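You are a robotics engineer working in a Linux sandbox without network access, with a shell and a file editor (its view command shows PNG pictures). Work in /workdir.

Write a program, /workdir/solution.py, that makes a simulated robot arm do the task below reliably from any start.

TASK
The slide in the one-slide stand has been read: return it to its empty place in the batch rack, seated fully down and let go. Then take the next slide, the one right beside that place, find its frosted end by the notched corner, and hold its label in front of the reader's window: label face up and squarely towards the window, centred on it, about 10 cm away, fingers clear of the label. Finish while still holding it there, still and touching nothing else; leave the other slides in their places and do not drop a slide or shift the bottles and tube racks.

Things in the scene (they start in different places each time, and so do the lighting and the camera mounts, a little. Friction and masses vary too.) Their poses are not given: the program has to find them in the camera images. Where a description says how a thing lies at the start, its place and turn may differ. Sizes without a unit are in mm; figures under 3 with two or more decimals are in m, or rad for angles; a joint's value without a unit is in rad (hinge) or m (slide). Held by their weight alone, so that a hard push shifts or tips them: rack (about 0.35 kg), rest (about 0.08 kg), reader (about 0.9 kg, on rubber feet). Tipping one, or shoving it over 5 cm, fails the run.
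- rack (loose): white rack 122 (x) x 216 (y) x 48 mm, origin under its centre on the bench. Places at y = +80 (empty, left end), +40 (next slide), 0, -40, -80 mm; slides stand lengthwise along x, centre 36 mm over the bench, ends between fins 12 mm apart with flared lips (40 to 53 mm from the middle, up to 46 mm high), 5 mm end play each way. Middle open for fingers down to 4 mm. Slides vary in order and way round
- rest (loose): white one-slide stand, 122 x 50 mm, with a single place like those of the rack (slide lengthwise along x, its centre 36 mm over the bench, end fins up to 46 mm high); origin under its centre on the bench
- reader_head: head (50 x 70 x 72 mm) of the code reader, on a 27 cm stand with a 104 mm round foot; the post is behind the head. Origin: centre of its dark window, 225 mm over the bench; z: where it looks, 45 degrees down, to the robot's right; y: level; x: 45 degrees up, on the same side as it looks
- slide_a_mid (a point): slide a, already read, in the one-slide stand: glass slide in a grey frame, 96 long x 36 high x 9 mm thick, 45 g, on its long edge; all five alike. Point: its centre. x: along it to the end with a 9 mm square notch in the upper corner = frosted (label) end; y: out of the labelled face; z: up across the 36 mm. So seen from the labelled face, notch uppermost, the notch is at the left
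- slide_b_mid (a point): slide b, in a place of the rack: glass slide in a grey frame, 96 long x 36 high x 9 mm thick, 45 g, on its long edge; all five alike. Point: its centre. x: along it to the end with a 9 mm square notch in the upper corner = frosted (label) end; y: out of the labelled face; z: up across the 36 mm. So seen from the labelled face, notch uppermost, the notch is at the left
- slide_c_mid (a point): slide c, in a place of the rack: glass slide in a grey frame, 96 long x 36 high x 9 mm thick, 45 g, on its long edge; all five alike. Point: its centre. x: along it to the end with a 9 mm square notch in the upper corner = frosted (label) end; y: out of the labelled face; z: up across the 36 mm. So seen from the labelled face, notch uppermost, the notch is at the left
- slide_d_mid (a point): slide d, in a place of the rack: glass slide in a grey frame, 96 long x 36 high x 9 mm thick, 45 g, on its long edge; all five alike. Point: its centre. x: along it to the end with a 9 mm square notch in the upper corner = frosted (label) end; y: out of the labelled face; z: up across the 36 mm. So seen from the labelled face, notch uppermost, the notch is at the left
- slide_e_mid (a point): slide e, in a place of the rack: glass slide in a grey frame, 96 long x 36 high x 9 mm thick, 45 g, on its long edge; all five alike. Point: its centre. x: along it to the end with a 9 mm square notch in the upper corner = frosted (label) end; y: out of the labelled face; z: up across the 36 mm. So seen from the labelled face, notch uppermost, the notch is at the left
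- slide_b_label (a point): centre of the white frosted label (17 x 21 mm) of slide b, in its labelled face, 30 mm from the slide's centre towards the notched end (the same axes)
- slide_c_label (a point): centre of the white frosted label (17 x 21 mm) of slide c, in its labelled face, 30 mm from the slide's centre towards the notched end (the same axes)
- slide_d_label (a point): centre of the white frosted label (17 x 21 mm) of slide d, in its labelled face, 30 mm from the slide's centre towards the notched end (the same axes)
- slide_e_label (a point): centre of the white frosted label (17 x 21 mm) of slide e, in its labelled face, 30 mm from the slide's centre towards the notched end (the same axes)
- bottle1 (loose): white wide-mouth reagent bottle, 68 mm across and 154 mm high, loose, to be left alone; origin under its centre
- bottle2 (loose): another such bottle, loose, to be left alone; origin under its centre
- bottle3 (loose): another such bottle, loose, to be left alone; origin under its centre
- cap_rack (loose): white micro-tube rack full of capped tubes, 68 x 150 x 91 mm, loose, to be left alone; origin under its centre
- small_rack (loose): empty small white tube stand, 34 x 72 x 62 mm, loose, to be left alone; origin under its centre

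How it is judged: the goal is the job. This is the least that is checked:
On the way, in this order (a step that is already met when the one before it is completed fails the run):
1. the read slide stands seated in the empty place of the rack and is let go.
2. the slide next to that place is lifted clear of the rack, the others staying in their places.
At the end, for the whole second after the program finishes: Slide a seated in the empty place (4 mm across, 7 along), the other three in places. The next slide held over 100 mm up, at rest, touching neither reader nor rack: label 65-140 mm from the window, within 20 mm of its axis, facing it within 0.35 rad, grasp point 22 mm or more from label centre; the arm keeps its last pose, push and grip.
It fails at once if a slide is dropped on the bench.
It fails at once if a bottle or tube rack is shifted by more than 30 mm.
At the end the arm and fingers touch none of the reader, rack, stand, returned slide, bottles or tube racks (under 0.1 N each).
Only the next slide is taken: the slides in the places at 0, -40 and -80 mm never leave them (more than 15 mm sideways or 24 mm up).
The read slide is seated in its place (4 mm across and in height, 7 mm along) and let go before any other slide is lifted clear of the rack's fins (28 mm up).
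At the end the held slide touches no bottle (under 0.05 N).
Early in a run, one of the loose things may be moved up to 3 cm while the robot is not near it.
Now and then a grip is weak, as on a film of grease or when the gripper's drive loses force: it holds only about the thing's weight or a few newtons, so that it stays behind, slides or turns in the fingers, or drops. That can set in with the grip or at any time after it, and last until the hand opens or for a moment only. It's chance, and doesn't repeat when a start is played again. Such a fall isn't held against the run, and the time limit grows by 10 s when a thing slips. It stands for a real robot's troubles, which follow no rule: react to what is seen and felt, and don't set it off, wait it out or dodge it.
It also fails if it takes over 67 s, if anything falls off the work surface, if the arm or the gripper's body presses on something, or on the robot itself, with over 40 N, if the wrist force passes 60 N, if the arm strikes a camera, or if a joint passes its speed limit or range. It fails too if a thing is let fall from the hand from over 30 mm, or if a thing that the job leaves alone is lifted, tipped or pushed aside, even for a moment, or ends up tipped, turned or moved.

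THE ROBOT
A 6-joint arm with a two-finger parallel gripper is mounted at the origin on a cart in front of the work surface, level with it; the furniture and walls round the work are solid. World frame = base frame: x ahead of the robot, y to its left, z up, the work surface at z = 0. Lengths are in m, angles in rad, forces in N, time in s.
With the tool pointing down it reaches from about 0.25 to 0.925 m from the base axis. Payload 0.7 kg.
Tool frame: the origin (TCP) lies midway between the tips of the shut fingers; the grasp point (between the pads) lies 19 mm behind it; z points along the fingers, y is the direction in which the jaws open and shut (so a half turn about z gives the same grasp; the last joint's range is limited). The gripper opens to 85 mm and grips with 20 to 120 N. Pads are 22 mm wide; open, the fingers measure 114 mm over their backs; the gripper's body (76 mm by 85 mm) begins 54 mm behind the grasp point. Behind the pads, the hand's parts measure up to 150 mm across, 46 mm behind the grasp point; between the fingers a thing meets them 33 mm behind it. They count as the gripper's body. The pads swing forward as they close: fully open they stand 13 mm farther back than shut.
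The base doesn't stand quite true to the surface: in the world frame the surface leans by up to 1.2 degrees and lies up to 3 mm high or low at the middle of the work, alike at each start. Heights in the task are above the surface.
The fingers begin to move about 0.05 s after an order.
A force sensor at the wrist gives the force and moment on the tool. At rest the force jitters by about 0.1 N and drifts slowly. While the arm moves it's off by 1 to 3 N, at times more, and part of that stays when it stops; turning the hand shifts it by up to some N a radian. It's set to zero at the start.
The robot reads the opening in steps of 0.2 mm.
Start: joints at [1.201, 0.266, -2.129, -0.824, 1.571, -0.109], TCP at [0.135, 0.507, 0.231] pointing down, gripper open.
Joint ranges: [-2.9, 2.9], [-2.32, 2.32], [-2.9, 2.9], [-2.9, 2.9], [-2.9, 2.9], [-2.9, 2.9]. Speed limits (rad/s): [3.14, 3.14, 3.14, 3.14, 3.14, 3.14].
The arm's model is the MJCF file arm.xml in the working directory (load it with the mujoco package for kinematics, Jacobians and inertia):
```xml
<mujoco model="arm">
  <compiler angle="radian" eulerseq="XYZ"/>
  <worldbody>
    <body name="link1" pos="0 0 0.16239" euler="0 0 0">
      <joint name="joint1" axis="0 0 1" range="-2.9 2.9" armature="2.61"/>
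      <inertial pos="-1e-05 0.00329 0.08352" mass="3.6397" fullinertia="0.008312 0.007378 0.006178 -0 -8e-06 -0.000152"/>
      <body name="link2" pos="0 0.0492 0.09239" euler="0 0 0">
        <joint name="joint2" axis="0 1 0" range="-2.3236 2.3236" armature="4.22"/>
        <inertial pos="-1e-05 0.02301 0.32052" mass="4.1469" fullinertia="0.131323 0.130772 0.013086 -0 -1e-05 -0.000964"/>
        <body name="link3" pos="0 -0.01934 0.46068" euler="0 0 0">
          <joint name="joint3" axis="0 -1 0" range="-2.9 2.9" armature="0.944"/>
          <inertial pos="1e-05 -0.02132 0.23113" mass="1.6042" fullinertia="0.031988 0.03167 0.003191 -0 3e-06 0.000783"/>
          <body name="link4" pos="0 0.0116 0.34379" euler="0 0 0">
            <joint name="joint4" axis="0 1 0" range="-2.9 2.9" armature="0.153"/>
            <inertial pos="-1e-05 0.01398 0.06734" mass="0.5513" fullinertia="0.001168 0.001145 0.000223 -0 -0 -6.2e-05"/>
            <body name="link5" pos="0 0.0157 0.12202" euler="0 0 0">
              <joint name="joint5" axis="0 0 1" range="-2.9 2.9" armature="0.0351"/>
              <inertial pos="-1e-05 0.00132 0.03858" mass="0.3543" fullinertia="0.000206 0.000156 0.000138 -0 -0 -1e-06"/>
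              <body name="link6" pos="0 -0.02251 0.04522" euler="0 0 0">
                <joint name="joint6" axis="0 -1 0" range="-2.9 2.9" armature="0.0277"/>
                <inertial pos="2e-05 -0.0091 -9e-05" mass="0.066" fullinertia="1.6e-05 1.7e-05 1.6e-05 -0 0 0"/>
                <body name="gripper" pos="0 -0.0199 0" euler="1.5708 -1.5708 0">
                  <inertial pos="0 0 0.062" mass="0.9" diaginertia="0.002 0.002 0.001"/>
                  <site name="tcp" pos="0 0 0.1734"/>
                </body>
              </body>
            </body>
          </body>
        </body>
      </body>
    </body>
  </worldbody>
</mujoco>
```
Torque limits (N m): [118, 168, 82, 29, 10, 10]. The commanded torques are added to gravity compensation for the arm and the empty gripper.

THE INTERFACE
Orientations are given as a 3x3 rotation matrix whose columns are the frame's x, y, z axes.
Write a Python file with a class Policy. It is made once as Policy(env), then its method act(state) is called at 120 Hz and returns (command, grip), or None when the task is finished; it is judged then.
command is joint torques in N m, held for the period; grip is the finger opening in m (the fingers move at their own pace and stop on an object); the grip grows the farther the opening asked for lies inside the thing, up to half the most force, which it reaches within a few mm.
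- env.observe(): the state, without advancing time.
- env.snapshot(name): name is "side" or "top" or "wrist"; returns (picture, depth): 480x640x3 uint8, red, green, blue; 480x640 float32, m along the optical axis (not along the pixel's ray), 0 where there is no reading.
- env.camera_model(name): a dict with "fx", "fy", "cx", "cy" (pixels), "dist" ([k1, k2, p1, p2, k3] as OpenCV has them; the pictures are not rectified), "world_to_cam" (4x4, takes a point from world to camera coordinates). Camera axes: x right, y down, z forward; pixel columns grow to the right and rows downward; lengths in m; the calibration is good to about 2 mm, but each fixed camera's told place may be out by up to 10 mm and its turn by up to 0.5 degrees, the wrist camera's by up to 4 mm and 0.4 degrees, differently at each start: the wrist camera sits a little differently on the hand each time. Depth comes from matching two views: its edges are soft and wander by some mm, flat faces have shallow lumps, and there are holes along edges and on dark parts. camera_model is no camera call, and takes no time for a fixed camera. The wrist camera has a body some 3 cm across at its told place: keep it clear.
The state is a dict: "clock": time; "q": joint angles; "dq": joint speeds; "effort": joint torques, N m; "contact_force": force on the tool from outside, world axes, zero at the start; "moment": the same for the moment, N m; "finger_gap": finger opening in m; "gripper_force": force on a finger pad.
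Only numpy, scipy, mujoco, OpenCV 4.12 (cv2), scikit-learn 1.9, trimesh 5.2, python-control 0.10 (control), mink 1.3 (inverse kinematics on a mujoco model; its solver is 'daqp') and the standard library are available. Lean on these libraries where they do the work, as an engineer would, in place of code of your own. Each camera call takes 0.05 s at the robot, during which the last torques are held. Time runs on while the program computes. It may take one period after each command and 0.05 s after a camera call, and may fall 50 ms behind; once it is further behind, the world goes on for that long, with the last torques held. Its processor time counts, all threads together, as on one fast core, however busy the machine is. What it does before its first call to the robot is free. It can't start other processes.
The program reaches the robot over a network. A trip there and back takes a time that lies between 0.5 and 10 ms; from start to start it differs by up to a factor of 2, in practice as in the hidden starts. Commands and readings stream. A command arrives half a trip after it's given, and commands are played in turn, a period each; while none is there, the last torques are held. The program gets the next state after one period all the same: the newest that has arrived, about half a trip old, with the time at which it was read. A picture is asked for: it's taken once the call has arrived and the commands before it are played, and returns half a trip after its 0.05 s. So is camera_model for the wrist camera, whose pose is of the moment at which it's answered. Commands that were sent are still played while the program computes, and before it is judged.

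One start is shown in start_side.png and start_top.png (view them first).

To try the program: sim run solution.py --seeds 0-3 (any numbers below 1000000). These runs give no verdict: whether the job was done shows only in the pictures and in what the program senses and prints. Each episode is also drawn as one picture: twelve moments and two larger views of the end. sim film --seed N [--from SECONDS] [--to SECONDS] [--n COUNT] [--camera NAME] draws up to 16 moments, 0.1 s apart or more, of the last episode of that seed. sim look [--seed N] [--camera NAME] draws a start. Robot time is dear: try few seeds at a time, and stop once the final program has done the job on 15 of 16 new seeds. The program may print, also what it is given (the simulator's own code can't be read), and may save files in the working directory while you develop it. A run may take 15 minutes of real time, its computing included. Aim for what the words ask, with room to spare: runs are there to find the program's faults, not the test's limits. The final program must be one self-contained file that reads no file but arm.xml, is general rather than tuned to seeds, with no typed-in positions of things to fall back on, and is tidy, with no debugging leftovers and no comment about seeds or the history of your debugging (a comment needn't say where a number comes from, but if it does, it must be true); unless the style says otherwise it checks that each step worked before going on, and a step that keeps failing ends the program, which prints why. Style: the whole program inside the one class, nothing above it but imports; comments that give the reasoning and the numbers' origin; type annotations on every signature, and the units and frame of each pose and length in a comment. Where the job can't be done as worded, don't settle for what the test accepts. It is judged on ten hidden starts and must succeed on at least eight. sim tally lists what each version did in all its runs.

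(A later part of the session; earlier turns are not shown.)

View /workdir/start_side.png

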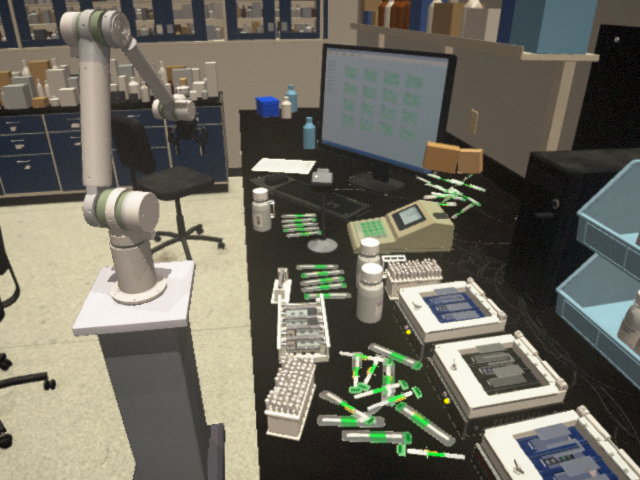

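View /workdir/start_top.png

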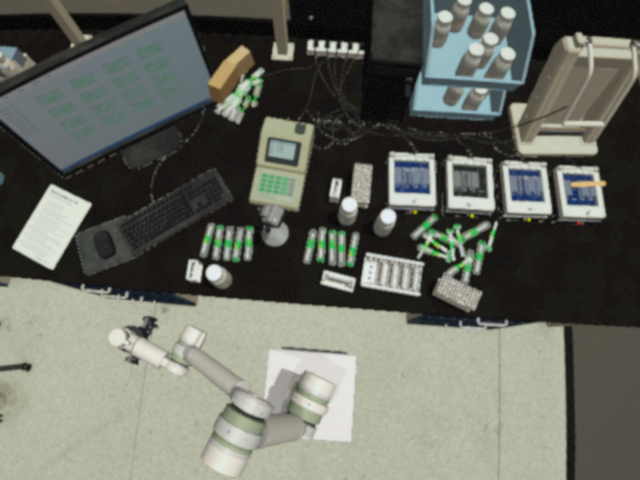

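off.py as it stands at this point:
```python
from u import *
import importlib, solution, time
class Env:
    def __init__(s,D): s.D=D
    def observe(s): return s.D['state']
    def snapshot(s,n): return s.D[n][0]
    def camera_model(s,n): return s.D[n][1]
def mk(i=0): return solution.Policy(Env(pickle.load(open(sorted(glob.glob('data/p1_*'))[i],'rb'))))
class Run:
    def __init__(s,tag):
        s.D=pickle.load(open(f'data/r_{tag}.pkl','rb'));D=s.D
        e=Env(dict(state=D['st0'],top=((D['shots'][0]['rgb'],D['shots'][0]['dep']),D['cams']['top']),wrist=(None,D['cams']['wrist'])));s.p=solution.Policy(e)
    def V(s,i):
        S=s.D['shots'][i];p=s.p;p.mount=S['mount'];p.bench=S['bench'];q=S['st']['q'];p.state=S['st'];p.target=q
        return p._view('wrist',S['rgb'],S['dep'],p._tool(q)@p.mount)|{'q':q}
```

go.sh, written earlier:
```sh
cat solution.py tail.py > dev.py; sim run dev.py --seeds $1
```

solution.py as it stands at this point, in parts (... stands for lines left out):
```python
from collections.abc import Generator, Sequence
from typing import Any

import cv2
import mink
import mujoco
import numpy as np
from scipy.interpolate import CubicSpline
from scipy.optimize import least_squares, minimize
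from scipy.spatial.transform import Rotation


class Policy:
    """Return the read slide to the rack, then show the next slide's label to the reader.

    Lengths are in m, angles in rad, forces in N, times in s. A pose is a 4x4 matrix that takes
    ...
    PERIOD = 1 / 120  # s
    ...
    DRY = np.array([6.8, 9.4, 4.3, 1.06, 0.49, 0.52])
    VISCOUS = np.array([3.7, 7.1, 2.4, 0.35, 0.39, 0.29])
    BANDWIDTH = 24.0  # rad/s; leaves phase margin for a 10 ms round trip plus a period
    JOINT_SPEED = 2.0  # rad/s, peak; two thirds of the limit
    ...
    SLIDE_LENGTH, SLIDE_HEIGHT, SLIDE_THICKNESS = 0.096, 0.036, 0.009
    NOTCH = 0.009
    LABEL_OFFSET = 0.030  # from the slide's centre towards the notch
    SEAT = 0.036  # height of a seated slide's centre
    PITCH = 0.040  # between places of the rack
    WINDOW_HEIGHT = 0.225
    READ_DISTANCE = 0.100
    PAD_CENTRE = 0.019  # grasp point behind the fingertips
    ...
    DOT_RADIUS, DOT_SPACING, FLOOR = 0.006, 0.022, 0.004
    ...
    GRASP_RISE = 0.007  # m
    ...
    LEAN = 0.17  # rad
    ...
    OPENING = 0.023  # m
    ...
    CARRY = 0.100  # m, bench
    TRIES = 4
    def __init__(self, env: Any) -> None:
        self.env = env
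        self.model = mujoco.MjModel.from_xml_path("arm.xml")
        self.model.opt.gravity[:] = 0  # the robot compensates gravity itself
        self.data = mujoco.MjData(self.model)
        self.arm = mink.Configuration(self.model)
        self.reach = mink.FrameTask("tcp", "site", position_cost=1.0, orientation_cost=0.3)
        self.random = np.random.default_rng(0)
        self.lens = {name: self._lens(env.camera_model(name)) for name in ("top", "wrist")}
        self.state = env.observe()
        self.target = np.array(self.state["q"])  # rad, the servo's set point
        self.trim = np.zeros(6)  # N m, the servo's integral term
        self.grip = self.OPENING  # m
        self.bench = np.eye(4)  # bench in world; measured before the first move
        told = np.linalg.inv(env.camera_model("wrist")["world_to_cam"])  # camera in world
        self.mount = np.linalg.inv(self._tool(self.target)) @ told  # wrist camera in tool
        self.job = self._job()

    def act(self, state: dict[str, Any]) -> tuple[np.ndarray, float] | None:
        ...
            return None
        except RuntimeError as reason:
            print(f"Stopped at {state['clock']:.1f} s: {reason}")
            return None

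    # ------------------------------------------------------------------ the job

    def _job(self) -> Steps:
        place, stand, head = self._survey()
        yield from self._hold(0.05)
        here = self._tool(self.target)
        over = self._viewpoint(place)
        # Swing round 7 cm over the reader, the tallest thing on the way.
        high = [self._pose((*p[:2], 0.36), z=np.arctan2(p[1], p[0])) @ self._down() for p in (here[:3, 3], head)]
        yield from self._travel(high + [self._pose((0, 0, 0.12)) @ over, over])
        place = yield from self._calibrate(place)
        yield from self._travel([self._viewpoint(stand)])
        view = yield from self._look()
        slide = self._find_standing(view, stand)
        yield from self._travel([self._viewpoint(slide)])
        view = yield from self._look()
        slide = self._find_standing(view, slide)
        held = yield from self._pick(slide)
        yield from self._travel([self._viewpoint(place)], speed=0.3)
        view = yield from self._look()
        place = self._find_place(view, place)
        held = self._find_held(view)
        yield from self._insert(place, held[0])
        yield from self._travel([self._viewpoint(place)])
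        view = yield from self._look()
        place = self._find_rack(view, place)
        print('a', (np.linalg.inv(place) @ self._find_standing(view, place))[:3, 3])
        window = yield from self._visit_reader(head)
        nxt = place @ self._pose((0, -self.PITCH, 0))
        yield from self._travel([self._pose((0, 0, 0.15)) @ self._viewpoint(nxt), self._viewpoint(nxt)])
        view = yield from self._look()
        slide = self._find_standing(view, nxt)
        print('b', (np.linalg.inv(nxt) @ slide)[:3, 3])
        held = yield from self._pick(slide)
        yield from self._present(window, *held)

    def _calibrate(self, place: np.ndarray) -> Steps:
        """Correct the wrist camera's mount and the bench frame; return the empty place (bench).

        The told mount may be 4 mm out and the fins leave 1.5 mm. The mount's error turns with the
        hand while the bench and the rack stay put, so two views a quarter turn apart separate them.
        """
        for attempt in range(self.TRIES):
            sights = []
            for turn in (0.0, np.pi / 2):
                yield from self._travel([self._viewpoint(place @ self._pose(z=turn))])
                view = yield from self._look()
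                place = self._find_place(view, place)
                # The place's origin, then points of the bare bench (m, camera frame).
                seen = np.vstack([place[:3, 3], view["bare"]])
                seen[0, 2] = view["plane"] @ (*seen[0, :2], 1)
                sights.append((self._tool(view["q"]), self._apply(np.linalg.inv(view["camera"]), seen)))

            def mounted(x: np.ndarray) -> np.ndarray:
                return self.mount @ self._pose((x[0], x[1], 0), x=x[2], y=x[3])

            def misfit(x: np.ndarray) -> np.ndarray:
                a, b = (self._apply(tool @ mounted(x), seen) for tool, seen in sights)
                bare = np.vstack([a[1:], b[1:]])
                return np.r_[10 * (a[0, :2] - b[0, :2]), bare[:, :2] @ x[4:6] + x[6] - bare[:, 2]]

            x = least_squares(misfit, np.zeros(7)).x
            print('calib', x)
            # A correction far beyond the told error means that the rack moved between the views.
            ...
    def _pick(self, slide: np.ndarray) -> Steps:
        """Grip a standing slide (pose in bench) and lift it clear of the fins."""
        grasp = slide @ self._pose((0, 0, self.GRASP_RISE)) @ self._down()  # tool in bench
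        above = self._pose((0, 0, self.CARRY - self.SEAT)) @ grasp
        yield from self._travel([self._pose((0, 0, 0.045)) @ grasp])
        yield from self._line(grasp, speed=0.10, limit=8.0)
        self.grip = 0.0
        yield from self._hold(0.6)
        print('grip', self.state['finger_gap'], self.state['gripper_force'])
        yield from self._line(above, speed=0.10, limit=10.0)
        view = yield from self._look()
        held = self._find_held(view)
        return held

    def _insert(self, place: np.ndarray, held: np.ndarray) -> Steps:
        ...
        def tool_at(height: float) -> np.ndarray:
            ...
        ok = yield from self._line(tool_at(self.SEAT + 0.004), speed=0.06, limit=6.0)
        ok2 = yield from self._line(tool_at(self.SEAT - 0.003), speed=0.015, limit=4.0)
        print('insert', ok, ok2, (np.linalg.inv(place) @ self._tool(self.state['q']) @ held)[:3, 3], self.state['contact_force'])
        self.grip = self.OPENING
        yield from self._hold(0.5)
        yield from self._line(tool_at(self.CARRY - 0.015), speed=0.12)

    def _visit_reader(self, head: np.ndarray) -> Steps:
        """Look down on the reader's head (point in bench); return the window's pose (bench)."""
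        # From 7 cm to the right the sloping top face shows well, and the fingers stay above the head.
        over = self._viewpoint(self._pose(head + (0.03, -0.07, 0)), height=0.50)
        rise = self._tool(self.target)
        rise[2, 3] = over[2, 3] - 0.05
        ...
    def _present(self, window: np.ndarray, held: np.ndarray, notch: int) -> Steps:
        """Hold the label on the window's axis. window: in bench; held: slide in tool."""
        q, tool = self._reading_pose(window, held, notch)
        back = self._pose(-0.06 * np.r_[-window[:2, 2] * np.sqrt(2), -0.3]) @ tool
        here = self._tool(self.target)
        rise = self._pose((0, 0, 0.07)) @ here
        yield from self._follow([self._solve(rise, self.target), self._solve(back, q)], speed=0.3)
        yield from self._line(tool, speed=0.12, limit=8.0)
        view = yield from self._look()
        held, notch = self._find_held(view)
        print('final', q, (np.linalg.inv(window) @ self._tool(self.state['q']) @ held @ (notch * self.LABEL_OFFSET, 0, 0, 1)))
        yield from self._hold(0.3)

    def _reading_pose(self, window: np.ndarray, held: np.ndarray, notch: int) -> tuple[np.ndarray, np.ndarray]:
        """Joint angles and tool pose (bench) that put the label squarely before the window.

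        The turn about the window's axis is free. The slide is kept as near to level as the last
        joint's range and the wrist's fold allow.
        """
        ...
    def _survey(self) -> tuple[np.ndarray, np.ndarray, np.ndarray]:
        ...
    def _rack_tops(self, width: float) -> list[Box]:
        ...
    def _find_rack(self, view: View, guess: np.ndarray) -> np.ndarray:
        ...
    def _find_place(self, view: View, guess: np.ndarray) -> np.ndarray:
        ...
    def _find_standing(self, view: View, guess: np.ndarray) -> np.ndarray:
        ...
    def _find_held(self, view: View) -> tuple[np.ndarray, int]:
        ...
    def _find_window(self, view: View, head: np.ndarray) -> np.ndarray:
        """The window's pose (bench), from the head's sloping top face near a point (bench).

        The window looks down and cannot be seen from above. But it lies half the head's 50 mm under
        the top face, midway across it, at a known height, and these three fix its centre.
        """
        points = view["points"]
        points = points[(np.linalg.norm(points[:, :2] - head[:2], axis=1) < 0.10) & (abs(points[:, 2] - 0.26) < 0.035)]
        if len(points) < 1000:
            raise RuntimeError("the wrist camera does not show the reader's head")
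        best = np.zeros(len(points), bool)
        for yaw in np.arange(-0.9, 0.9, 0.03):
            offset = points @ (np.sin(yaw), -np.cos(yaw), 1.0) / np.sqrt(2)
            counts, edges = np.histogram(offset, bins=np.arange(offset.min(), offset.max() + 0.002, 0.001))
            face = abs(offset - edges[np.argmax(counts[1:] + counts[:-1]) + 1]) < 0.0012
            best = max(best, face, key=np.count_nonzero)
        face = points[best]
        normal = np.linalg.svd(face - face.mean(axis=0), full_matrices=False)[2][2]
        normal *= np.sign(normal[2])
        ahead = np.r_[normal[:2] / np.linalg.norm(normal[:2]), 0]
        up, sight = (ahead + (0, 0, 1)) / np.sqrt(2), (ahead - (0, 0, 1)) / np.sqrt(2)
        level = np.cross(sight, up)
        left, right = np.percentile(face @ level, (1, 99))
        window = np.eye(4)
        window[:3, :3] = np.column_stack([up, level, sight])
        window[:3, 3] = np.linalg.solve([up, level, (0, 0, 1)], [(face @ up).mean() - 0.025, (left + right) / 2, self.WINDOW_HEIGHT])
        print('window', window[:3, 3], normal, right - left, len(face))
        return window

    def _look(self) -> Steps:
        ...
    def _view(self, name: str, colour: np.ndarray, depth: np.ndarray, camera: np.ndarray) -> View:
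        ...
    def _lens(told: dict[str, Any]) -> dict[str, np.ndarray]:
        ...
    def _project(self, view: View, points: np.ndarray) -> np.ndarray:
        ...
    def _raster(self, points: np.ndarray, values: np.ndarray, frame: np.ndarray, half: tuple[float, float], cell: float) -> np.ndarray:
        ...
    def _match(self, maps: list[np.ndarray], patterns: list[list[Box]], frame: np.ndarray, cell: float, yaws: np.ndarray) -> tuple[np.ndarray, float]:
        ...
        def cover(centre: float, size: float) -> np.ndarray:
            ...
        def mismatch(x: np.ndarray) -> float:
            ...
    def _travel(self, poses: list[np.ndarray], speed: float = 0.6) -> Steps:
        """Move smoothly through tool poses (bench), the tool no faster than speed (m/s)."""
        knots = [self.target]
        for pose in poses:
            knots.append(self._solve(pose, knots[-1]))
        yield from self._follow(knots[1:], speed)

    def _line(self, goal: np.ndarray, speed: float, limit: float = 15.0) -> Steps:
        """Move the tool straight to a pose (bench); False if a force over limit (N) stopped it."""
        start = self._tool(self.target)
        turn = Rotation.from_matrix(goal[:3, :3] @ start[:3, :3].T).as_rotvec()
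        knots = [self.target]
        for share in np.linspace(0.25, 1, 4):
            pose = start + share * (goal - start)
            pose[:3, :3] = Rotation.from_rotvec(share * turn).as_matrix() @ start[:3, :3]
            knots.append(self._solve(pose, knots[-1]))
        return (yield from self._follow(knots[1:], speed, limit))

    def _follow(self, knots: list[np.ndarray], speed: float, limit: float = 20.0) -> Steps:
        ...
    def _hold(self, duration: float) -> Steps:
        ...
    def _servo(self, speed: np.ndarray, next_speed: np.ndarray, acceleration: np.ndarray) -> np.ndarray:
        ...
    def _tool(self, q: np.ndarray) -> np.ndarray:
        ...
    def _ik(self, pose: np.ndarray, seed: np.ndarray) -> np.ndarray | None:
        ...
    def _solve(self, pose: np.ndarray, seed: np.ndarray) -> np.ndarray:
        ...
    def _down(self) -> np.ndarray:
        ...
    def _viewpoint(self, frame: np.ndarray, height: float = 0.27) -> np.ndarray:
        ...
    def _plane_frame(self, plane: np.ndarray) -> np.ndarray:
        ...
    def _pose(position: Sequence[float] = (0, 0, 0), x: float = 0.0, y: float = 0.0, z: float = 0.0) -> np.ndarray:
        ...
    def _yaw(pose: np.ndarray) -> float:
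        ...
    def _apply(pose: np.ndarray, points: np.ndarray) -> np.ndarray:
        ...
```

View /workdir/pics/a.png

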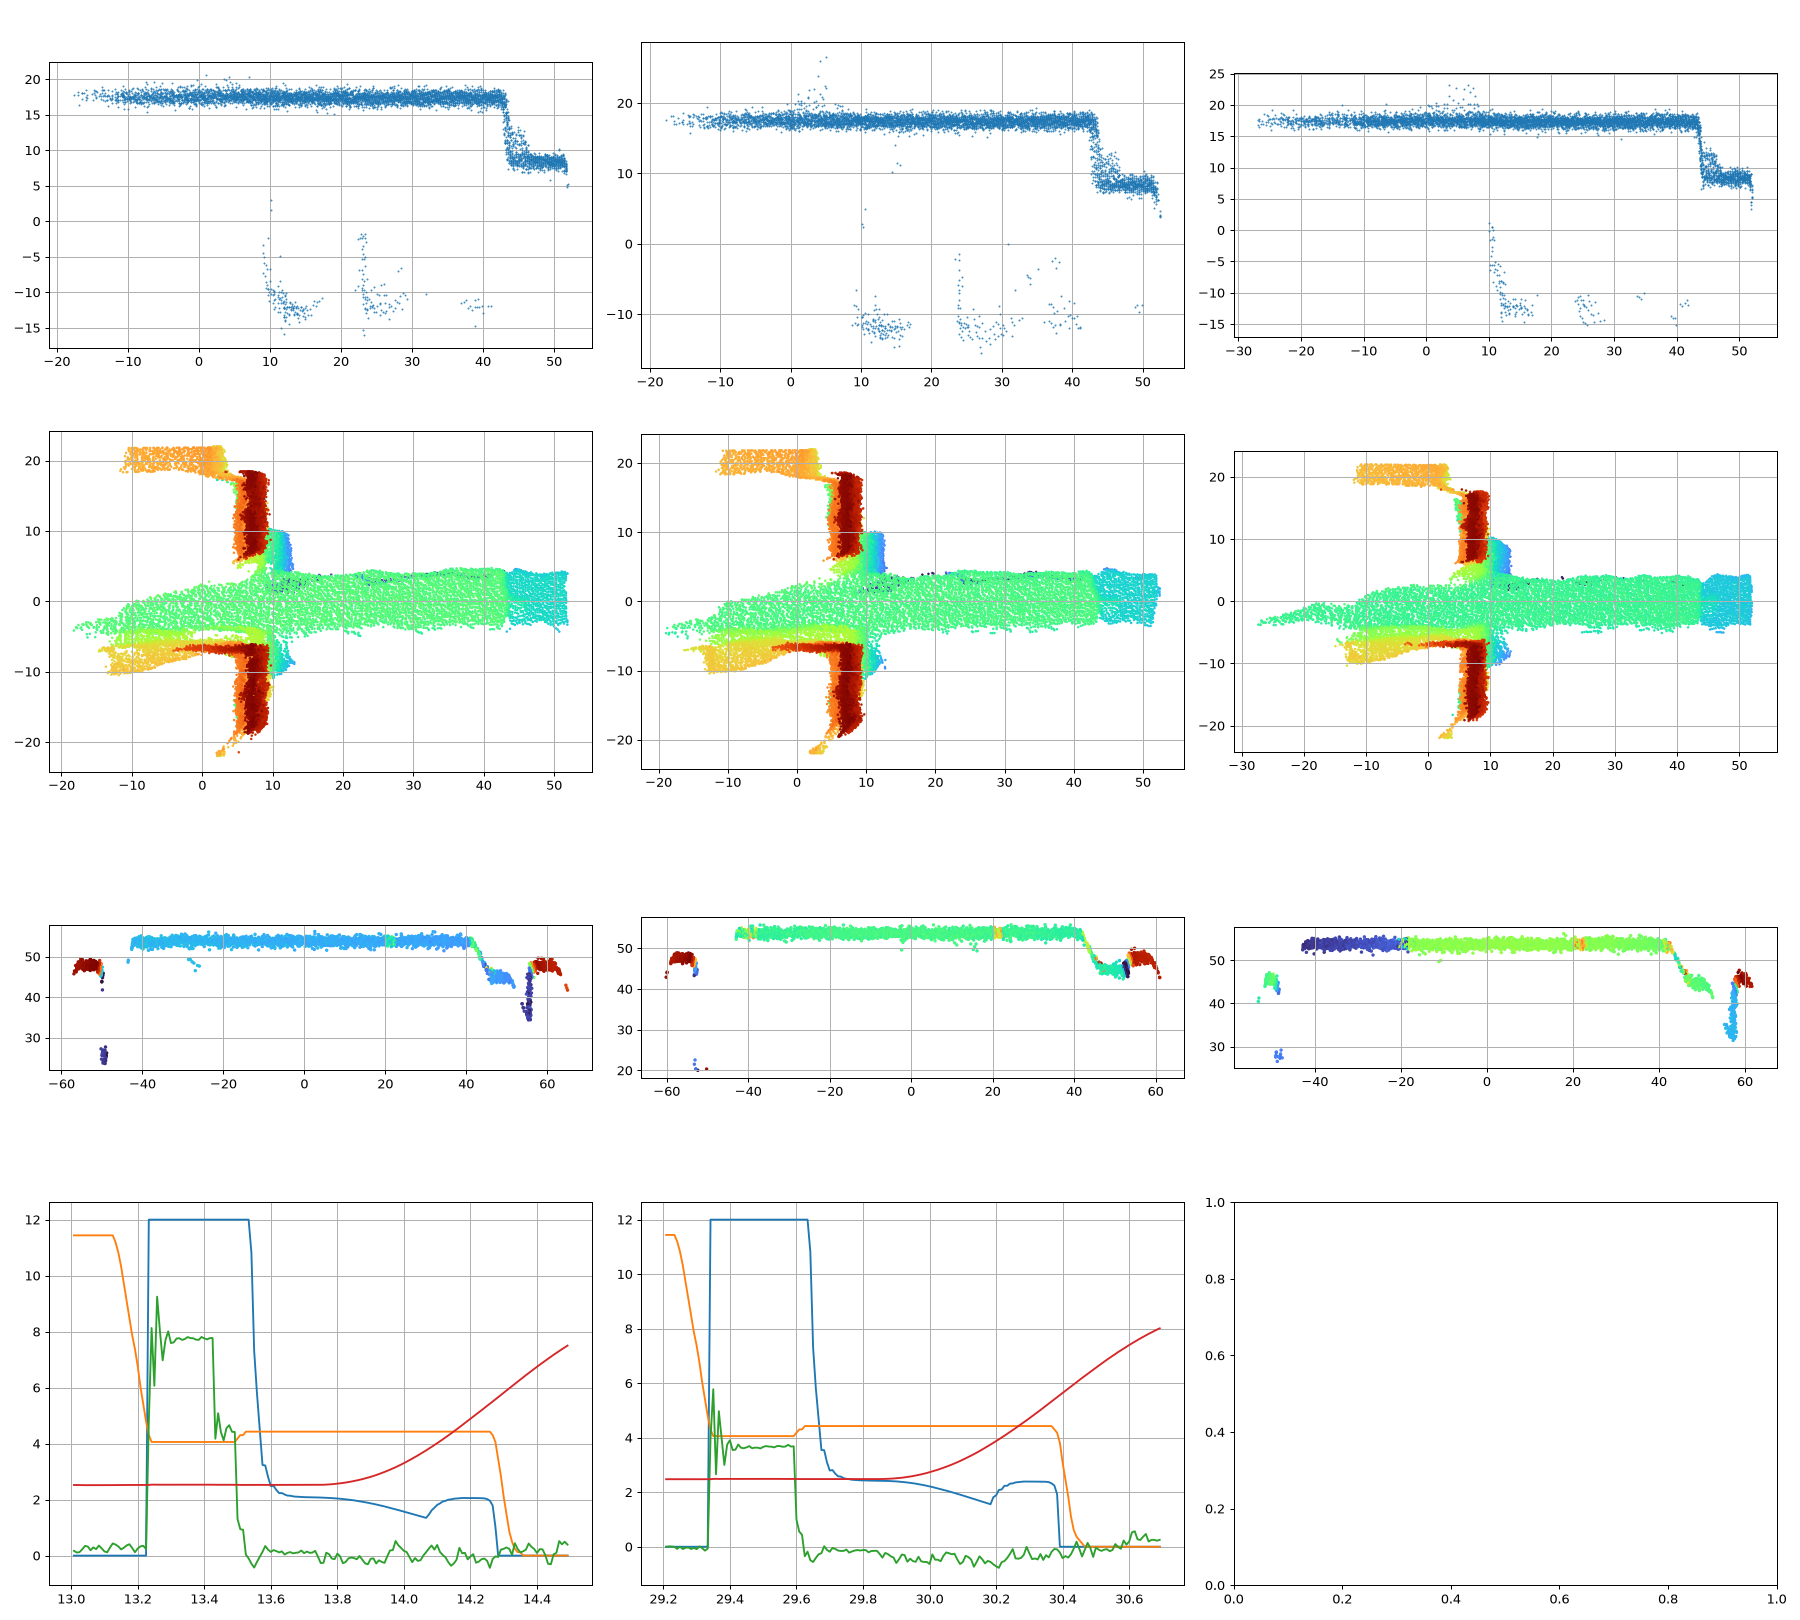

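```bash
cd /workdir; cat > ed.py <<'E'
import re
def load(): return open('solution.py').read()
def put(s,name,new):
    m=re.search(r'^(    @staticmethod\n)?    def '+name+r'\(.*?(?=^    def |^    @|^    # -----|\Z)',s,re.S|re.M);assert m,name
    return s[:m.start()]+(new.strip('\n')+'\n\n' if new.strip() else '')+s[m.end():]
def rep(s,a,b):
    assert s.count(a)==1,(a,s.count(a));return s.replace(a,b)
def save(s): open('solution.py','w').write(s.rstrip('\n')+'\n')
E
python - <<'E'
from ed import *
s=load()
s=rep(s,"from scipy.interpolate import CubicSpline\nfrom scipy.optimize import least_squares, minimize\n","from scipy.ndimage import convolve1d\nfrom scipy.optimize import least_squares, minimize\nfrom scipy.spatial import KDTree\n")
s=rep(s,"    TRIES = 4\n","    CRUISE = 0.36  # m, bench: fingertips 7 cm over the reader, the tallest thing on the way\n    FIRM = 25.0  # N on a pad; a sound grip reads 60\n    TRIES = 5\n")
s=rep(s,"        self.random = np.random.default_rng(0)\n","")
s=put(s,'_job','''
    def _job(self) -> Steps:
        place, stand, head = self._survey()
        yield from self._fly(self._viewpoint(place), self.CRUISE)
        place = yield from self._calibrate(place)
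        place = yield from self._return_read_slide(stand, place)
        # The reader is measured this late because loose things may be moved early in the run.
        window, obstacles = yield from self._measure_reader(head)
        yield from self._show_next_slide(place, window, obstacles)
        print(f"Done at {self.state['clock']:.1f} s")

    def _return_read_slide(self, source: np.ndarray, place: np.ndarray) -> Steps:
        """Move the slide from source to the empty place (poses in bench); return the place as last seen."""
        for _ in range(self.TRIES):
            if not (yield from self._take(source)):
                continue
            yield from self._travel([self._viewpoint(place)], speed=0.3)
            view = yield from self._look()
            held = self._find_held(view)
            if held is None:
                print("The read slide slipped out of the fingers")
                source = place
                continue
            place = self._find_place(view, place)
            yield from self._put(place, held[0])
            source = place
            yield from self._travel([self._viewpoint(place)])
            view = yield from self._look()
            edge = self._find_edge(view, place)
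            if edge is not None:
                # The top edge is a notch shorter than the slide, so its middle is off by half a notch.
                error = (np.linalg.inv(place) @ edge)[:3, 3] + (held[1] * self.NOTCH / 2, 0, -self.SEAT)
                print(f"Read slide returned, off its seat by {(1000 * error).round(1)} mm")
                if np.all(abs(error) < (0.006, 0.003, 0.002)):
                    return place
        raise RuntimeError("the read slide could not be seated in the rack")

    def _show_next_slide(self, empty: np.ndarray, window: np.ndarray, obstacles: KDTree) -> Steps:
        """Take the slide beside the once empty place and hold it before the window (poses in bench)."""
        place = empty @ self._pose((0, -self.PITCH, 0))
        for _ in range(self.TRIES):
            if not (yield from self._take(place)):
                continue
            held = self._find_held((yield from self._look()))
            if held is not None and self._firm() and (yield from self._present(window, obstacles, held)):
                return
            if self._holding():
                # A weak or shifted grip is renewed where the slide can stand: in its own place.
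                print("The next slide is badly held; putting it back to grip it again")
                yield from self._fly(self._viewpoint(place), 0.20, speed=0.3)
                held = self._find_held((yield from self._look()))
                if held is not None:
                    yield from self._put(place, held[0])
            else:
                print("The next slide slipped out of the fingers")
        raise RuntimeError("the next slide could not be held in front of the reader")
''')
s=put(s,'_pick','''
    def _take(self, place: np.ndarray) -> Steps:
        """Grip the slide that stands at about a place (pose in bench) and lift it; True if it came along."""
        self.grip = self.OPENING
        yield from self._fly(self._viewpoint(place), 0.0)
        edge = self._find_edge((yield from self._look()), place)
        if edge is not None and np.linalg.norm((np.linalg.inv(place) @ edge)[1, 3]) > 0.006:
            # Seen from one side the soft depth shifts the edge, so look again from right above.
            yield from self._travel([self._viewpoint(edge)])
            edge = self._find_edge((yield from self._look()), edge)
        if edge is None:
            raise RuntimeError("no slide stands where one is expected")
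        # The middle of the top edge lies 4.5 mm farther from the label than the slide's centre does.
        grasp = edge @ self._pose((0, 0, self.GRASP_RISE)) @ self._down()  # tool in bench
        yield from self._travel([self._pose((0, 0, 0.045)) @ grasp])
        if (yield from self._line(grasp, speed=0.08, limit=8.0)):
            for _ in range(self.TRIES):
                self.grip = 0.0
                yield from self._hold(0.5)
                if self._firm():
                    lifted = self._pose((0, 0, self.CARRY - self.SEAT)) @ grasp
                    if (yield from self._line(lifted, speed=0.10, limit=10.0, gripping=True)):
                        return True
                    yield from self._line(grasp, speed=0.08, limit=6.0)
                    print("The grip failed on the way up")
                    break
                print(f"Weak grip ({self.state['gripper_force']:.0f} N); gripping again")
                yield from self._release()
        yield from self._release()
        yield from self._line(self._pose((0, 0, 0.05)) @ grasp, speed=0.12)
        return False

    def _release(self) -> Steps:
        self.grip = self.OPENING
        yield from self._hold(0.3)

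    def _holding(self) -> bool:
        """Whether the fingers are held apart by the slide's thickness."""
        return abs(self.state["finger_gap"] - self.SLIDE_THICKNESS) < 0.003

    def _firm(self) -> bool:
        return self._holding() and self.state["gripper_force"] > self.FIRM
''')
s=put(s,'_insert','''
    def _put(self, place: np.ndarray, held: np.ndarray) -> Steps:
        """Lower the held slide (pose in tool) into a place (pose in bench), let go and withdraw."""
        def tool_at(height: float) -> np.ndarray:
            return place @ self._pose((0, 0, height)) @ np.linalg.inv(held)

        for _ in range(self.TRIES):
            yield from self._travel([tool_at(0.080)], speed=0.2)  # lower edge 14 mm over the rack
            if (yield from self._line(tool_at(self.SEAT + 0.003), speed=0.06, limit=6.0)):
                # Creep on until the seat is felt; a weak grip slides instead, hence the 2 mm stop.
                yield from self._line(tool_at(self.SEAT - 0.002), speed=0.012, limit=3.5)
            if (self._tool(self.state["q"]) @ held)[2, 3] < self.SEAT + 0.003 or not self._holding():
                yield from self._release()
                yield from self._line(tool_at(0.080), speed=0.15)
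                return
            print("The slide caught on the way down; measuring again")
            yield from self._line(tool_at(self.CARRY), speed=0.10)
            yield from self._travel([self._viewpoint(place)], speed=0.3)
            view = yield from self._look()
            place = self._find_place(view, place)
            held = (self._find_held(view) or (held,))[0]
        raise RuntimeError("the slide does not go down into its place")
''')
s=put(s,'_visit_reader','''
    def _measure_reader(self, head: np.ndarray) -> Steps:
        """Look down on the head (point in bench); return the window's pose and the tall things near it (bench)."""
        # From 7 cm to the right the sloping top face shows well, and the fingers stay above the head.
        over = self._viewpoint(self._pose(head + (0.03, -0.07, 0)), height=0.50)
        yield from self._fly(over, over[2, 3])
        view = yield from self._look()
        height = view["points"][:, 2]
        return self._find_window(view, head), KDTree(view["points"][(height > 0.09) & (height < 0.30)][::5])
''')
s=put(s,'_present','''
    def _present(self, window: np.ndarray, obstacles: KDTree, held: tuple[np.ndarray, int]) -> Steps:
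        """Hold the label before the window (pose in bench); False if the grip will not do.

        held is the slide's pose in tool and the sign of its notched end.
        """
        for attempt in range(self.TRIES):
            label = self._label(*held)  # in tool
            # The pads reach 11 mm and the label 10.5 mm from their centres; keep 4 mm between them.
            if np.linalg.norm(label[[0, 2], 3] - (0, -self.PAD_CENTRE)) < 0.026:
                return False
            q, tool = self._reading_pose(window, obstacles, label)
            if attempt == 0:
                # Rise over the bottles, turn the hand on the way, and come in from the right and above.
                here = self._tool(self.target)
                here[2, 3] = 0.17
                outside = self._pose(0.08 * window[:3, 2] * (1, 1, -0.4)) @ tool
                yield from self._follow([self._solve(here, self.target), self._solve(outside, q)], speed=0.3)
            if not (yield from self._line(tool, speed=0.12, limit=8.0)):
                raise RuntimeError("the hand met something in front of the reader")
            view = yield from self._look()
            held = self._find_held(view)
            yield from self._hold(0.1)
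            if held is None or not self._firm():
                return False
            reached = np.linalg.inv(window) @ self._tool(view["q"]) @ self._label(*held)  # label in window
            if np.hypot(*reached[:2, 3]) < 0.004:
                print(f"Label at {(1000 * reached[:3, 3]).round(1)} mm in the window's frame")
                return True
        return False

    def _label(self, slide: np.ndarray, notch: int) -> np.ndarray:
        """The label's pose, x towards the notch and y out of its face, in the frame of a slide's pose."""
        return slide @ self._pose(z=0.0 if notch > 0 else np.pi) @ self._pose((self.LABEL_OFFSET, self.SLIDE_THICKNESS / 2, 0))
''')
s=put(s,'_reading_pose','''
    def _reading_pose(self, window: np.ndarray, obstacles: KDTree, label: np.ndarray) -> tuple[np.ndarray, np.ndarray]:
        """Joint angles and tool pose (bench) that put the label (pose in tool) squarely before the window.

        The turn about the window's axis is free. The slide is kept as near to level as the joints and
        the bottles allow; only where a bottle leaves no room does it come nearer than 10 cm.
        """
        # Balls that cover the shut hand, its camera and the slide: centre (tool) and radius, m.
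        balls = np.array([(0, 0, -0.015, 0.022), (0, 0, -0.10, 0.048), (0, 0, -0.14, 0.045), (*self.mount[:3, 3], 0.025)]
                         + [(0, side * y, z, 0.024) for side in (-1, 1) for y, z in ((0.02, -0.05), (0.042, -0.08))]
                         + [(*self._apply(label, np.array((x, 0, 0))), 0.022) for x in (0.005, -0.065)])
        flipped = label[1, 1] > 0  # the label faces the way it did not in the rack: the hand must turn round
        options = []
        for distance in (self.READ_DISTANCE, 0.09, 0.08):
            # In window: the label's y back along the line of sight, its z along the window's x (notch up).
            facing = self._pose((0, 0, distance), x=-np.pi / 2, z=-np.pi / 2)
            for roll in np.arange(-0.7, 0.91, 0.1):
                tool = window @ facing @ self._pose(y=roll) @ np.linalg.inv(label)
                room = (obstacles.query(self._apply(tool, balls[:, :3]), distance_upper_bound=0.08)[0] - balls[:, 3]).min()
                # Up to 15 mm, room counts for more than anything else.
                options.append((abs(roll) + 60 * (self.READ_DISTANCE - distance) + 300 * max(0.015 - room, 0), room, tool))
        for _, room, tool in sorted(options, key=itemgetter(0)):
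            for last in (2.5, -2.5) if flipped else (0.0,):
                q = self._ik(tool, np.array([-0.2, 0.6, -2.2, -1.0, 2.3, last]))
                # Keep the wrist from folding back against the forearm.
                if room > 0 and q is not None and q[3] > -2.2 and q[2] > -2.68:
                    print('pose', q, room, (np.linalg.inv(window) @ tool @ label)[:3, [0, 3]].T)
                    return q, tool
        raise RuntimeError("there is no free pose in front of the reader")
''')
s=rep(s,"from typing import Any\n","from operator import itemgetter\nfrom typing import Any\n")
s=put(s,'_find_standing','''
    def _find_edge(self, view: View, guess: np.ndarray) -> np.ndarray | None:
        """A slide standing near a place (pose in bench), or None.

        Returns the pose (bench) half a slide's height under the middle of its top edge.
        """
        guess = self._pose((*guess[:2, 3], 0), z=self._yaw(guess))
        points = view["points"][view["points"][:, 2] < 0.075]
        cell = 0.001
        # Seated slides reach 54 mm and nothing else of rack or stand passes 48 mm.
        tops = self._raster(points, 2.0 * (points[:, 2] > 0.0505) - 1, guess, (0.10, 0.06), cell)
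        strip = [(0, 0, 0.087, 0.009, 2.0), (0, 0, 0.097, 0.018, -1.0)]
        pose, score = self._match([tops], [strip], guess, cell, np.arange(-0.4, 0.41, 0.05))
        print('edge', pose[:2, 3], self._yaw(pose), score)
        local = self._apply(np.linalg.inv(pose), points)
        top = local[(abs(local[:, 0]) < 0.038) & (abs(local[:, 1]) < 0.002)]
        if score < 0.4:
            return None
        return pose @ self._pose((0, 0, np.median(top[:, 2]) - self.SLIDE_HEIGHT / 2))
''')
s=put(s,'_find_held','''
    def _find_held(self, view: View) -> tuple[np.ndarray, int] | None:
        """The held slide's pose in tool, and +1 if its notched end is on the camera's side, else -1.

        The pads fix the slide's plane; in it the camera sees the top edge and one end.
        """
        if not self._holding():
            return None
        hand = np.linalg.inv(self._down())  # in tool: at the grasp point, z up when gripping
        points = self._apply(np.linalg.inv(self._tool(view["q"]) @ hand), view["raw"])
        points = points[(abs(points[:, 1]) < 0.0025) & (abs(points[:, 0]) < 0.075) & (abs(points[:, 2] - 0.01) < 0.045)]
        if len(points) < 500:
            return None
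        edge = self._fullest_slab(points, [(np.sin(a), 0, np.cos(a)) for a in np.arange(-0.8, 0.8, 0.02)])
        slope, _ = np.polyfit(edge[:, 0], edge[:, 2], 1)
        frame = self._pose(y=-np.arctan(slope))
        points, edge = (self._apply(frame.T, p) for p in (points, edge))
        # The percentile drops stray points; it and the soft rim take about 1 mm off the edge.
        top, end = edge[:, 2].mean(), np.percentile(edge[:, 0], 99) + 0.001
        beyond = points - (end + 0.005, 0, top - self.NOTCH)
        notched = np.count_nonzero((abs(beyond[:, 0]) < 0.003) & (abs(beyond[:, 2]) < 0.002))
        notch = 1 if notched > 0.025 * len(edge) else -1  # a notch's floor gives about a tenth as many points
        centre = (end + (self.NOTCH if notch > 0 else 0) - self.SLIDE_LENGTH / 2, 0, top - self.SLIDE_HEIGHT / 2)
        print('held', np.array(centre), slope, notched, len(edge), edge[:, 1].mean())
        return hand @ frame @ self._pose(centre), notch

    @staticmethod
    def _fullest_slab(points: np.ndarray, normals: list[Sequence[float]]) -> np.ndarray:
        """The points (m) of the fullest 2.4 mm slab among those with the given unit normals."""
        best = np.zeros(len(points), bool)
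        for normal in normals:
            offset = points @ normal
            counts, edges = np.histogram(offset, bins=np.arange(offset.min(), offset.max() + 0.003, 0.001))
            slab = abs(offset - edges[np.argmax(counts[1:] + counts[:-1]) + 1]) < 0.0012
            best = max(best, slab, key=np.count_nonzero)
        return points[best]
''')
a=s.index("        best = np.zeros(len(points), bool)\n        for yaw in");b=s.index("        normal = np.linalg.svd")
s=s[:a]+"        face = self._fullest_slab(points, [np.array((np.sin(a), -np.cos(a), 1)) / np.sqrt(2) for a in np.arange(-0.9, 0.9, 0.03)])\n"+s[b:]
s=put(s,'_travel','''
    def _fly(self, goal: np.ndarray, height: float, speed: float = 0.5) -> Steps:
        """Move the tool to a pose (bench), crossing over at the higher end's level or at height (m, bench)."""
        ends = [self._tool(self.target), goal.copy()]
        level = max(height, ends[0][2, 3], goal[2, 3])
        for pose in ends:
            pose[2, 3] = level
        yield from self._travel(ends + [goal], speed)

    def _travel(self, poses: list[np.ndarray], speed: float = 0.4) -> Steps:
        """Move through tool poses (bench) with rounded corners, at a tool speed (m/s) or less."""
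        knots = [self.target]
        for pose in poses:
            knots.append(self._solve(pose, knots[-1]))
        if not (yield from self._follow(knots[1:], speed)):
            raise RuntimeError("the hand met something on its way")
''')
s=rep(s,'''speed: float, limit: float = 15.0) -> Steps:
        """Move the tool straight to a pose (bench); False if a force over limit (N) stopped it."""''','''speed: float, limit: float = 15.0, gripping: bool = False) -> Steps:
        """Move the tool straight to a pose (bench) at a speed (m/s); stops and returns as _follow does."""''')
s=rep(s,"self._follow(knots[1:], speed, limit))","self._follow(knots[1:], speed, limit, gripping))")
s=put(s,'_follow','''
    def _follow(self, knots: list[np.ndarray], speed: float, limit: float = 15.0, gripping: bool = False) -> Steps:
        """Move through joint angles (rad) at a tool speed (m/s) or less; True on arrival.

        Stops and returns False if the wrist force changes by limit (N) or, when gripping, the grip weakens.
        """
        knots = np.array([self.target] + knots)
        lengths = np.linalg.norm(np.diff([self._tool(q)[:3, 3] for q in knots], axis=0), axis=1)  # m
        turns = abs(np.diff(knots, axis=0)).max(axis=1)  # rad
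        times = np.maximum(lengths / speed, turns / self.JOINT_SPEED) + 1e-6
        # Legs at constant speed, smoothed by a Hann window: reaching a speed v over its width takes
        # a peak of 2 v / width, held here to 1.7 m/s^2 and 7 rad/s^2.
        width = max(0.25, 2 * min(speed, lengths.sum() / 0.2) / 1.7, 2 * min(self.JOINT_SPEED, turns.sum() / 0.2) / 7)
        window = np.hanning(2 * round(width / self.PERIOD / 2) + 1)
        clock = np.arange(-width / 2 - self.PERIOD, times.sum() + width / 2 + 3 * self.PERIOD, self.PERIOD)
        q = np.column_stack([np.interp(clock, np.r_[0, np.cumsum(times)], joint) for joint in knots.T])
        q = convolve1d(q, window / window.sum(), axis=0, mode="nearest")
        dq = np.gradient(q, self.PERIOD, axis=0)
        ddq = np.gradient(dq, self.PERIOD, axis=0)
        # The sensor's offset depends on the hand's turn and history, so only changes are trusted.
        before = np.array(self.state["contact_force"])
        for k in range(1, len(q)):
            if np.linalg.norm(self.state["contact_force"] - before) > limit or (gripping and not self._firm()):
                self.target = np.array(self.state["q"])
                yield from self._hold(0.1)
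                return False
            self.target = q[k - 1]  # the readings are about a period older than the command
            yield self._servo(dq[k - 1], dq[k], ddq[k])
        return True
''')
save(s)
E
cat > t4.py <<'E'
from off import *
for t,i in [('b2aac',10),('b2aac',11),('b0fc9',6)]:
    r=Run(t);h=r.p._find_held(r.V(i))
from scipy.spatial import KDTree
for t in ('b2aac','b0fc9'):
    r=Run(t);p=r.p;_,_,head=p._survey();v=r.V(8);w=p._find_window(v,head);z=v['points'][:,2];o=KDTree(v['points'][(z>.09)&(z<.3)][::5])
    for n in (1,-1):
        t0=time.time();l=p._label(h[0],n);q,tool=p._reading_pose(w,o,l);print(time.time()-t0,(tool@l)[:3].T)
r=Run('b0fc9');p=r.p;p._find_edge(r.V(7),p._pose((.4525,-.139,0),z=.186))
E
python t4.py
```

```text
held [ 0.0049  0.     -0.0076] -0.0027134237632185053 390 3131 -0.0001196534274820045
held [ 0.005   0.     -0.0076] -0.001553399776289565 380 3066 -0.00014538235804692417
held [ 0.005   0.     -0.0075] -0.002003620642224474 385 3582 -0.00017074662874548183
rack [ 0.4969 -0.21  ] -0.19526483708872977 0.7579749822616577
stand [ 0.4395 -0.0203] 1.6816730778515903 0.7856771349906921
head [array([0.5575, 0.1898, 0.25  ])]
window [0.5497 0.1566 0.225 ] [-0.2216 -0.6601  0.7177] 0.05841602534182205 6468
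pose [-0.2073  0.8278 -2.5734 -2.1964  2.3155  0.3264] inf [[ 0.  -1.   0. ]
 [-0.   0.   0.1]]
0.010350227355957031 [[ 0.948  -0.3183  0.    ]
 [ 0.2251  0.6703  0.7071]
 [-0.2251 -0.6703  0.7071]
 [ 0.5272  0.0895  0.1543]]
pose [-0.2151  0.5019 -1.9869 -0.2584  2.2846  2.7444] 0.05480673973391972 [[-0.3894 -0.9211 -0.    ]
 [ 0.      0.      0.1   ]]
0.017521142959594727 [[ 0.9608 -0.0321 -0.2754]
 [ 0.2251  0.6703  0.7071]
 [ 0.1619 -0.7414  0.6513]
 [ 0.5272  0.0895  0.1543]]
rack [ 0.4492 -0.1677] 0.18660171776924142 0.6667495965957642
stand [ 0.425 -0.04 ] 1.5679481011725667 0.7700223922729492
head [array([0.5807, 0.1377, 0.25  ])]
window [0.6136 0.0903 0.225 ] [ 0.0215 -0.6936  0.72  ] 0.05819848880350442 7160
pose [-0.3351  0.6064 -2.1481 -1.0695  2.3738 -0.3502] 0.03207547511171591 [[ 0.  -1.   0. ]
 [ 0.   0.   0.1]]
0.011401891708374023 [[ 0.9995  0.0309  0.    ]
 [-0.0219  0.7068  0.7071]
 [ 0.0219 -0.7068  0.7071]
 [ 0.6158  0.0197  0.1543]]
pose [-0.2913  0.5999 -1.8234 -0.3615  2.2317  2.5685] 0.023965279394540136 [[ 0.  -1.  -0. ]
 [ 0.  -0.   0.1]]
0.011022567749023438 [[ 0.9995  0.0309  0.    ]
 [-0.0219  0.7068  0.7071]
 [ 0.0219 -0.7068  0.7071]
 [ 0.6158  0.0197  0.1543]]
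edge [ 0.4528 -0.1786] 0.18602037444093542 0.6200989484786987
```

```bash
cd /workdir; sed -i 's/99) + 0.001$/99) + 0.0005/; s/take about 1 mm off the edge/take about 0.5 mm off the edge/' solution.py; sh go.sh 2-5
```

```text
seed 2: ran (54.87 s, 1.43 s of it while the program computed)
  peaks (forces smoothed over 0.04 s; joint_speed as a share of its limit): {'wrist_N': 7.39, 'joint_speed': 0.64}
  printed:
    rack [ 0.4591 -0.1874] 0.08267203104060292 0.6894729137420654
    stand [ 0.4374 -0.0446] 1.6243865784543068 0.744206428527832
    head [array([0.5456, 0.1437, 0.25  ])]
    find_rack [ 0.443  -0.1921] 0.06712642708045319 0.46843305230140686
    dots -0.0005 0.004 0.3728513717651367
    find_rack [ 0.4485 -0.1917] 0.06755171136751104 0.45198988914489746
    dots -0.0005 0.00275 0.36783525347709656
    calib [-0.0013 -0.0037 -0.001  -0.0028 -0.0052 -0.0036 -0.0033]
    edge [ 0.4266 -0.0495] 1.6235179754331333 0.6418098211288452
    edge [ 0.4266 -0.0495] 1.623144492226325 0.6018409729003906
    held [ 0.004  0.    -0.007] -0.0007520620118317144 381 3397 -0.00013121641988187127
    find_rack [ 0.4458 -0.1892] 0.06779313183314721 0.46015864610671997
    dots -0.00025 0.0032500000000000003 0.37499886751174927
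    edge [ 0.4531 -0.2255] 0.0677931318331471 0.6087697744369507
    Read slide returned, off its seat by [  9.5 -40.   -0.1] mm
    edge [ 0.453  -0.2255] 0.06788702091367727 0.6008392572402954
    edge [ 0.453  -0.2255] 0.06832219241746733 0.6155019998550415
    held [-0.0051  0.     -0.0071] -0.0017150103911812696 0 3504 -0.0001226594804390918
    find_rack [ 0.4427 -0.1481] 0.06855305885761862 0.34294283390045166
    dots -0.0035 -0.00275 0.15054313838481903
    edge [ 0.4419 -0.1869] 0.06919963332324429 0.5938799381256104
    Read slide returned, off its seat by [ -4.5 -36.   -0.1] mm
    edge [ 0.4409 -0.187 ] 0.0686826481828688 0.5980600714683533
    edge [ 0.4419 -0.187 ] 0.06868264818286869 0.6100801825523376
    held [ 0.0038  0.     -0.007 ] -0.002741751427107172 374 3532 -0.00012778565713722208
    find_rack [ 0.449  -0.2326] 0.06897504506537486 0.22208625078201294
    dots -0.00025 0.00675 0.40638434886932373
    edge [ 0.447 -0.266] 0.06935137386888522 0.5910391807556152
    Read slide returned, off its seat by [  0.5 -40.   -0.2] mm
    edge [ 0.4443 -0.2261] 0.06919510657430537 0.5952380299568176
    held [ 0.0041  0.     -0.007 ] -0.0027319191864811276 376 3478 -0.00012837634089091752
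    find_rack [ 0.4457 -0.188 ] 0.06946292503754624 0.47278788685798645
    dots 0.0 0.002 0.3582754135131836
    edge [ 0.4416 -0.1862] 0.06946292503754613 0.5981481075286865
    Read slide returned, off its seat by [ 0.5  0.  -0.2] mm
    window [0.5587 0.1339 0.225 ] [ 0.1043 -0.6889  0.7173] 0.05846681683501431 7512
    edge [ 0.4425 -0.1862] 0.06946292503754613 0.5835793018341064
    edge [ 0.4416 -0.1862] 0.06946292503754602 0.5999999642372131
    held [ 0.0042  0.     -0.0071] -0.002227679683161319 368 3572 -0.00011826722463540366
    pose [-0.2834  0.5536 -2.2425 -1.0455  2.3623 -0.4454] 0.05545159221983203 [[ 0.  -1.   0. ]
     [-0.  -0.   0.1]]
    held [ 0.004   0.     -0.0071] -0.000992390143196019 361 3557 -0.00013358850705513282
    Label at [  0.1   0.1 100.1] mm in the window's frame
    Done at 53.6 s
    tag cf4e9 end 53.5667
seed 3: ran (26.76 s, 0.76 s of it while the program computed)
  peaks (forces smoothed over 0.04 s; joint_speed as a share of its limit): {'wrist_N': 6.69, 'joint_speed': 0.64}
  printed:
    rack [ 0.4569 -0.2032] -0.12606622831061953 0.7002869844436646
    stand [ 0.4313 -0.04  ] 1.594702936995582 0.8254317045211792
    head [array([0.4927, 0.1529, 0.25  ])]
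    find_rack [ 0.4502 -0.1923] -0.12569409425258288 0.5489218831062317
    dots -0.00075 0.00275 0.3471165597438812
    find_rack [ 0.4515 -0.1917] -0.12522650723472728 0.45903703570365906
    dots -0.00025 0.002 0.3516294062137604
    calib [-0.0015 -0.0005  0.0012  0.0023 -0.      0.0057 -0.0033]
    edge [ 0.431  -0.0352] 1.552117039065225 0.6119915246963501
    held [ 0.0033  0.     -0.0074] -0.002472922714382159 370 3198 -0.0001493658948224071
    find_rack [ 0.451  -0.1937] -0.12522650723472734 0.46367472410202026
    dots -0.00075 0.005 0.3472962975502014
    edge [ 0.4469 -0.1881] -0.12522650723472745 0.5947198867797852
    Read slide returned, off its seat by [ 0.5  0.  -0.2] mm
    window [0.5191 0.1319 0.225 ] [ 0.047  -0.6962  0.7163] 0.06002441876032988 7408
    edge [ 0.4418 -0.2288] -0.126027102029895 0.6189057230949402
    held [ 0.0038  0.     -0.0074] -0.0012690374369326105 376 3236 -0.00014703119446966552
    pose [-0.3145  0.5222 -2.4124 -1.2336  2.3706 -0.3733] 0.055359824057898056 [[ 0.  -1.   0. ]
     [-0.  -0.   0.1]]
    held [ 0.0041  0.     -0.0074] -0.0017029772043627403 362 3345 -0.00012796650397560452
    Label at [  0.2  -0.3 100.1] mm in the window's frame
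    Done at 25.4 s
    tag c49af end 25.45
seed 4: ran (35.96 s, 0.97 s of it while the program computed)
  peaks (forces smoothed over 0.04 s; joint_speed as a share of its limit): {'wrist_N': 8.19, 'joint_speed': 0.64}
  printed:
    rack [ 0.445 -0.205] 1.1102230246251565e-15 0.7828408479690552
    stand [ 0.4258 -0.0187] 1.7919707202916217 0.8427692651748657
    head [array([0.551 , 0.1631, 0.25  ])]
    find_rack [ 0.452  -0.2118] 0.024927681593426117 0.31675952672958374
    dots 0.00025 0.004 0.27824386954307556
    find_rack [ 0.4523 -0.2098] 0.024256532083876917 0.4241637885570526
    dots 0.0005 0.003 0.280671089887619
    calib [-0.0009  0.0005  0.0008  0.0005 -0.0019 -0.0041  0.0038]
    edge [ 0.4332 -0.0243] 1.7919707202916215 0.6173920631408691
    held [ 0.0043  0.     -0.007 ] -0.0014932102008128221 369 3224 -0.00010147288049421242
    find_rack [ 0.4528 -0.2108] 0.02453721730000508 0.4568599462509155
    dots -0.00075 0.00375 0.2844831943511963
    edge [ 0.4569 -0.247 ] 0.02414292698198387 0.6061415672302246
    Read slide returned, off its seat by [  8.5 -40.   -0.2] mm
    edge [ 0.4479 -0.2072] 0.02453721730000497 0.6269949674606323
    held [ 0.0044  0.     -0.0072] -0.0029333368881673924 374 3304 -0.00011635517922224331
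    find_rack [ 0.452 -0.211] 0.024735856620588925 0.47226253151893616
    dots 0.0 0.004 0.2810201048851013
    edge [ 0.4469 -0.2072] 0.024735856620588817 0.6197022199630737
    Read slide returned, off its seat by [-0.5  0.  -0.1] mm
    window [0.5797 0.1308 0.225 ] [-0.0234 -0.6935  0.72  ] 0.05921320051155854 7396
    edge [ 0.457 -0.247] 0.024152411483477236 0.632416844367981
    held [-0.0048  0.     -0.007 ] 0.0006512230959185182 0 3181 -0.00010369328944029767
    pose [-0.2523  0.5325 -2.0519 -0.6015  2.2794  2.6902] 0.053797258045363665 [[ 0.  -1.   0. ]
     [-0.  -0.   0.1]]
    held [-0.0049  0.     -0.0071] 0.005315652308289561 0 3241 -0.00010679501404253739
    Label at [ -0.2  -0.1 100. ] mm in the window's frame
    Done at 34.7 s
    tag 922be end 34.6583
seed 5: ran (27.02 s, 0.78 s of it while the program computed)
  peaks (forces smoothed over 0.04 s; joint_speed as a share of its limit): {'wrist_N': 3.78, 'joint_speed': 0.64}
  printed:
    rack [ 0.44   -0.1998] -0.0035197060953998972 0.6252999305725098
    stand [ 0.4317 -0.0267] 1.7701239786911405 0.6689809560775757
    head [array([0.5312, 0.1557, 0.25  ])]
    find_rack [ 0.44   -0.1998] -0.003896156532794535 0.4830430746078491
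    dots -0.00125 0.00375 0.3212321698665619
    find_rack [ 0.4387 -0.194 ] -0.0038363147308111112 0.4539262354373932
    dots 0.0 0.00275 0.4323475658893585
    calib [-0.0023  0.002  -0.0017 -0.0005 -0.0061 -0.0013  0.0046]
    edge [ 0.4285 -0.0314] 1.7707263732648286 0.619091272354126
    held [ 0.0037  0.     -0.0069] -0.0031182358210023724 374 3204 -7.037713136459427e-05
    find_rack [ 0.4367 -0.1973] -0.003577516107626685 0.4468342959880829
    dots -0.00025 0.00375 0.3754303455352783
    edge [ 0.4325 -0.1935] -0.0039009565461520673 0.6283313632011414
    Read slide returned, off its seat by [ 0.5 -0.   0.1] mm
    window [0.5049 0.1454 0.225 ] [-0.1887 -0.6671  0.7207] 0.05882894741961736 6955
    edge [ 0.4313 -0.2335] -0.0035023288624284007 0.6054204702377319
    held [ 0.0045  0.     -0.0069] -0.002342107954715316 377 3383 -6.465782383391416e-05
    pose [-0.2829  0.6751 -2.6455 -1.8622  2.3641  0.0633] inf [[-0.0998 -0.995  -0.    ]
     [ 0.      0.      0.1   ]]
    held [ 0.0044  0.     -0.007 ] -0.0021563766677442876 385 3281 -9.43422146143948e-05
    Label at [  0.    0.3 100.1] mm in the window's frame
    Done at 25.7 s
    tag 44f1a end 25.7083
seed 2 drawn, picture: /workdir/pics/film_13_2.png
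seed 3 drawn, picture: /workdir/pics/film_13_3.png
seed 4 drawn, picture: /workdir/pics/film_13_4.png
seed 5 drawn, picture: /workdir/pics/film_13_5.png
4 run
```

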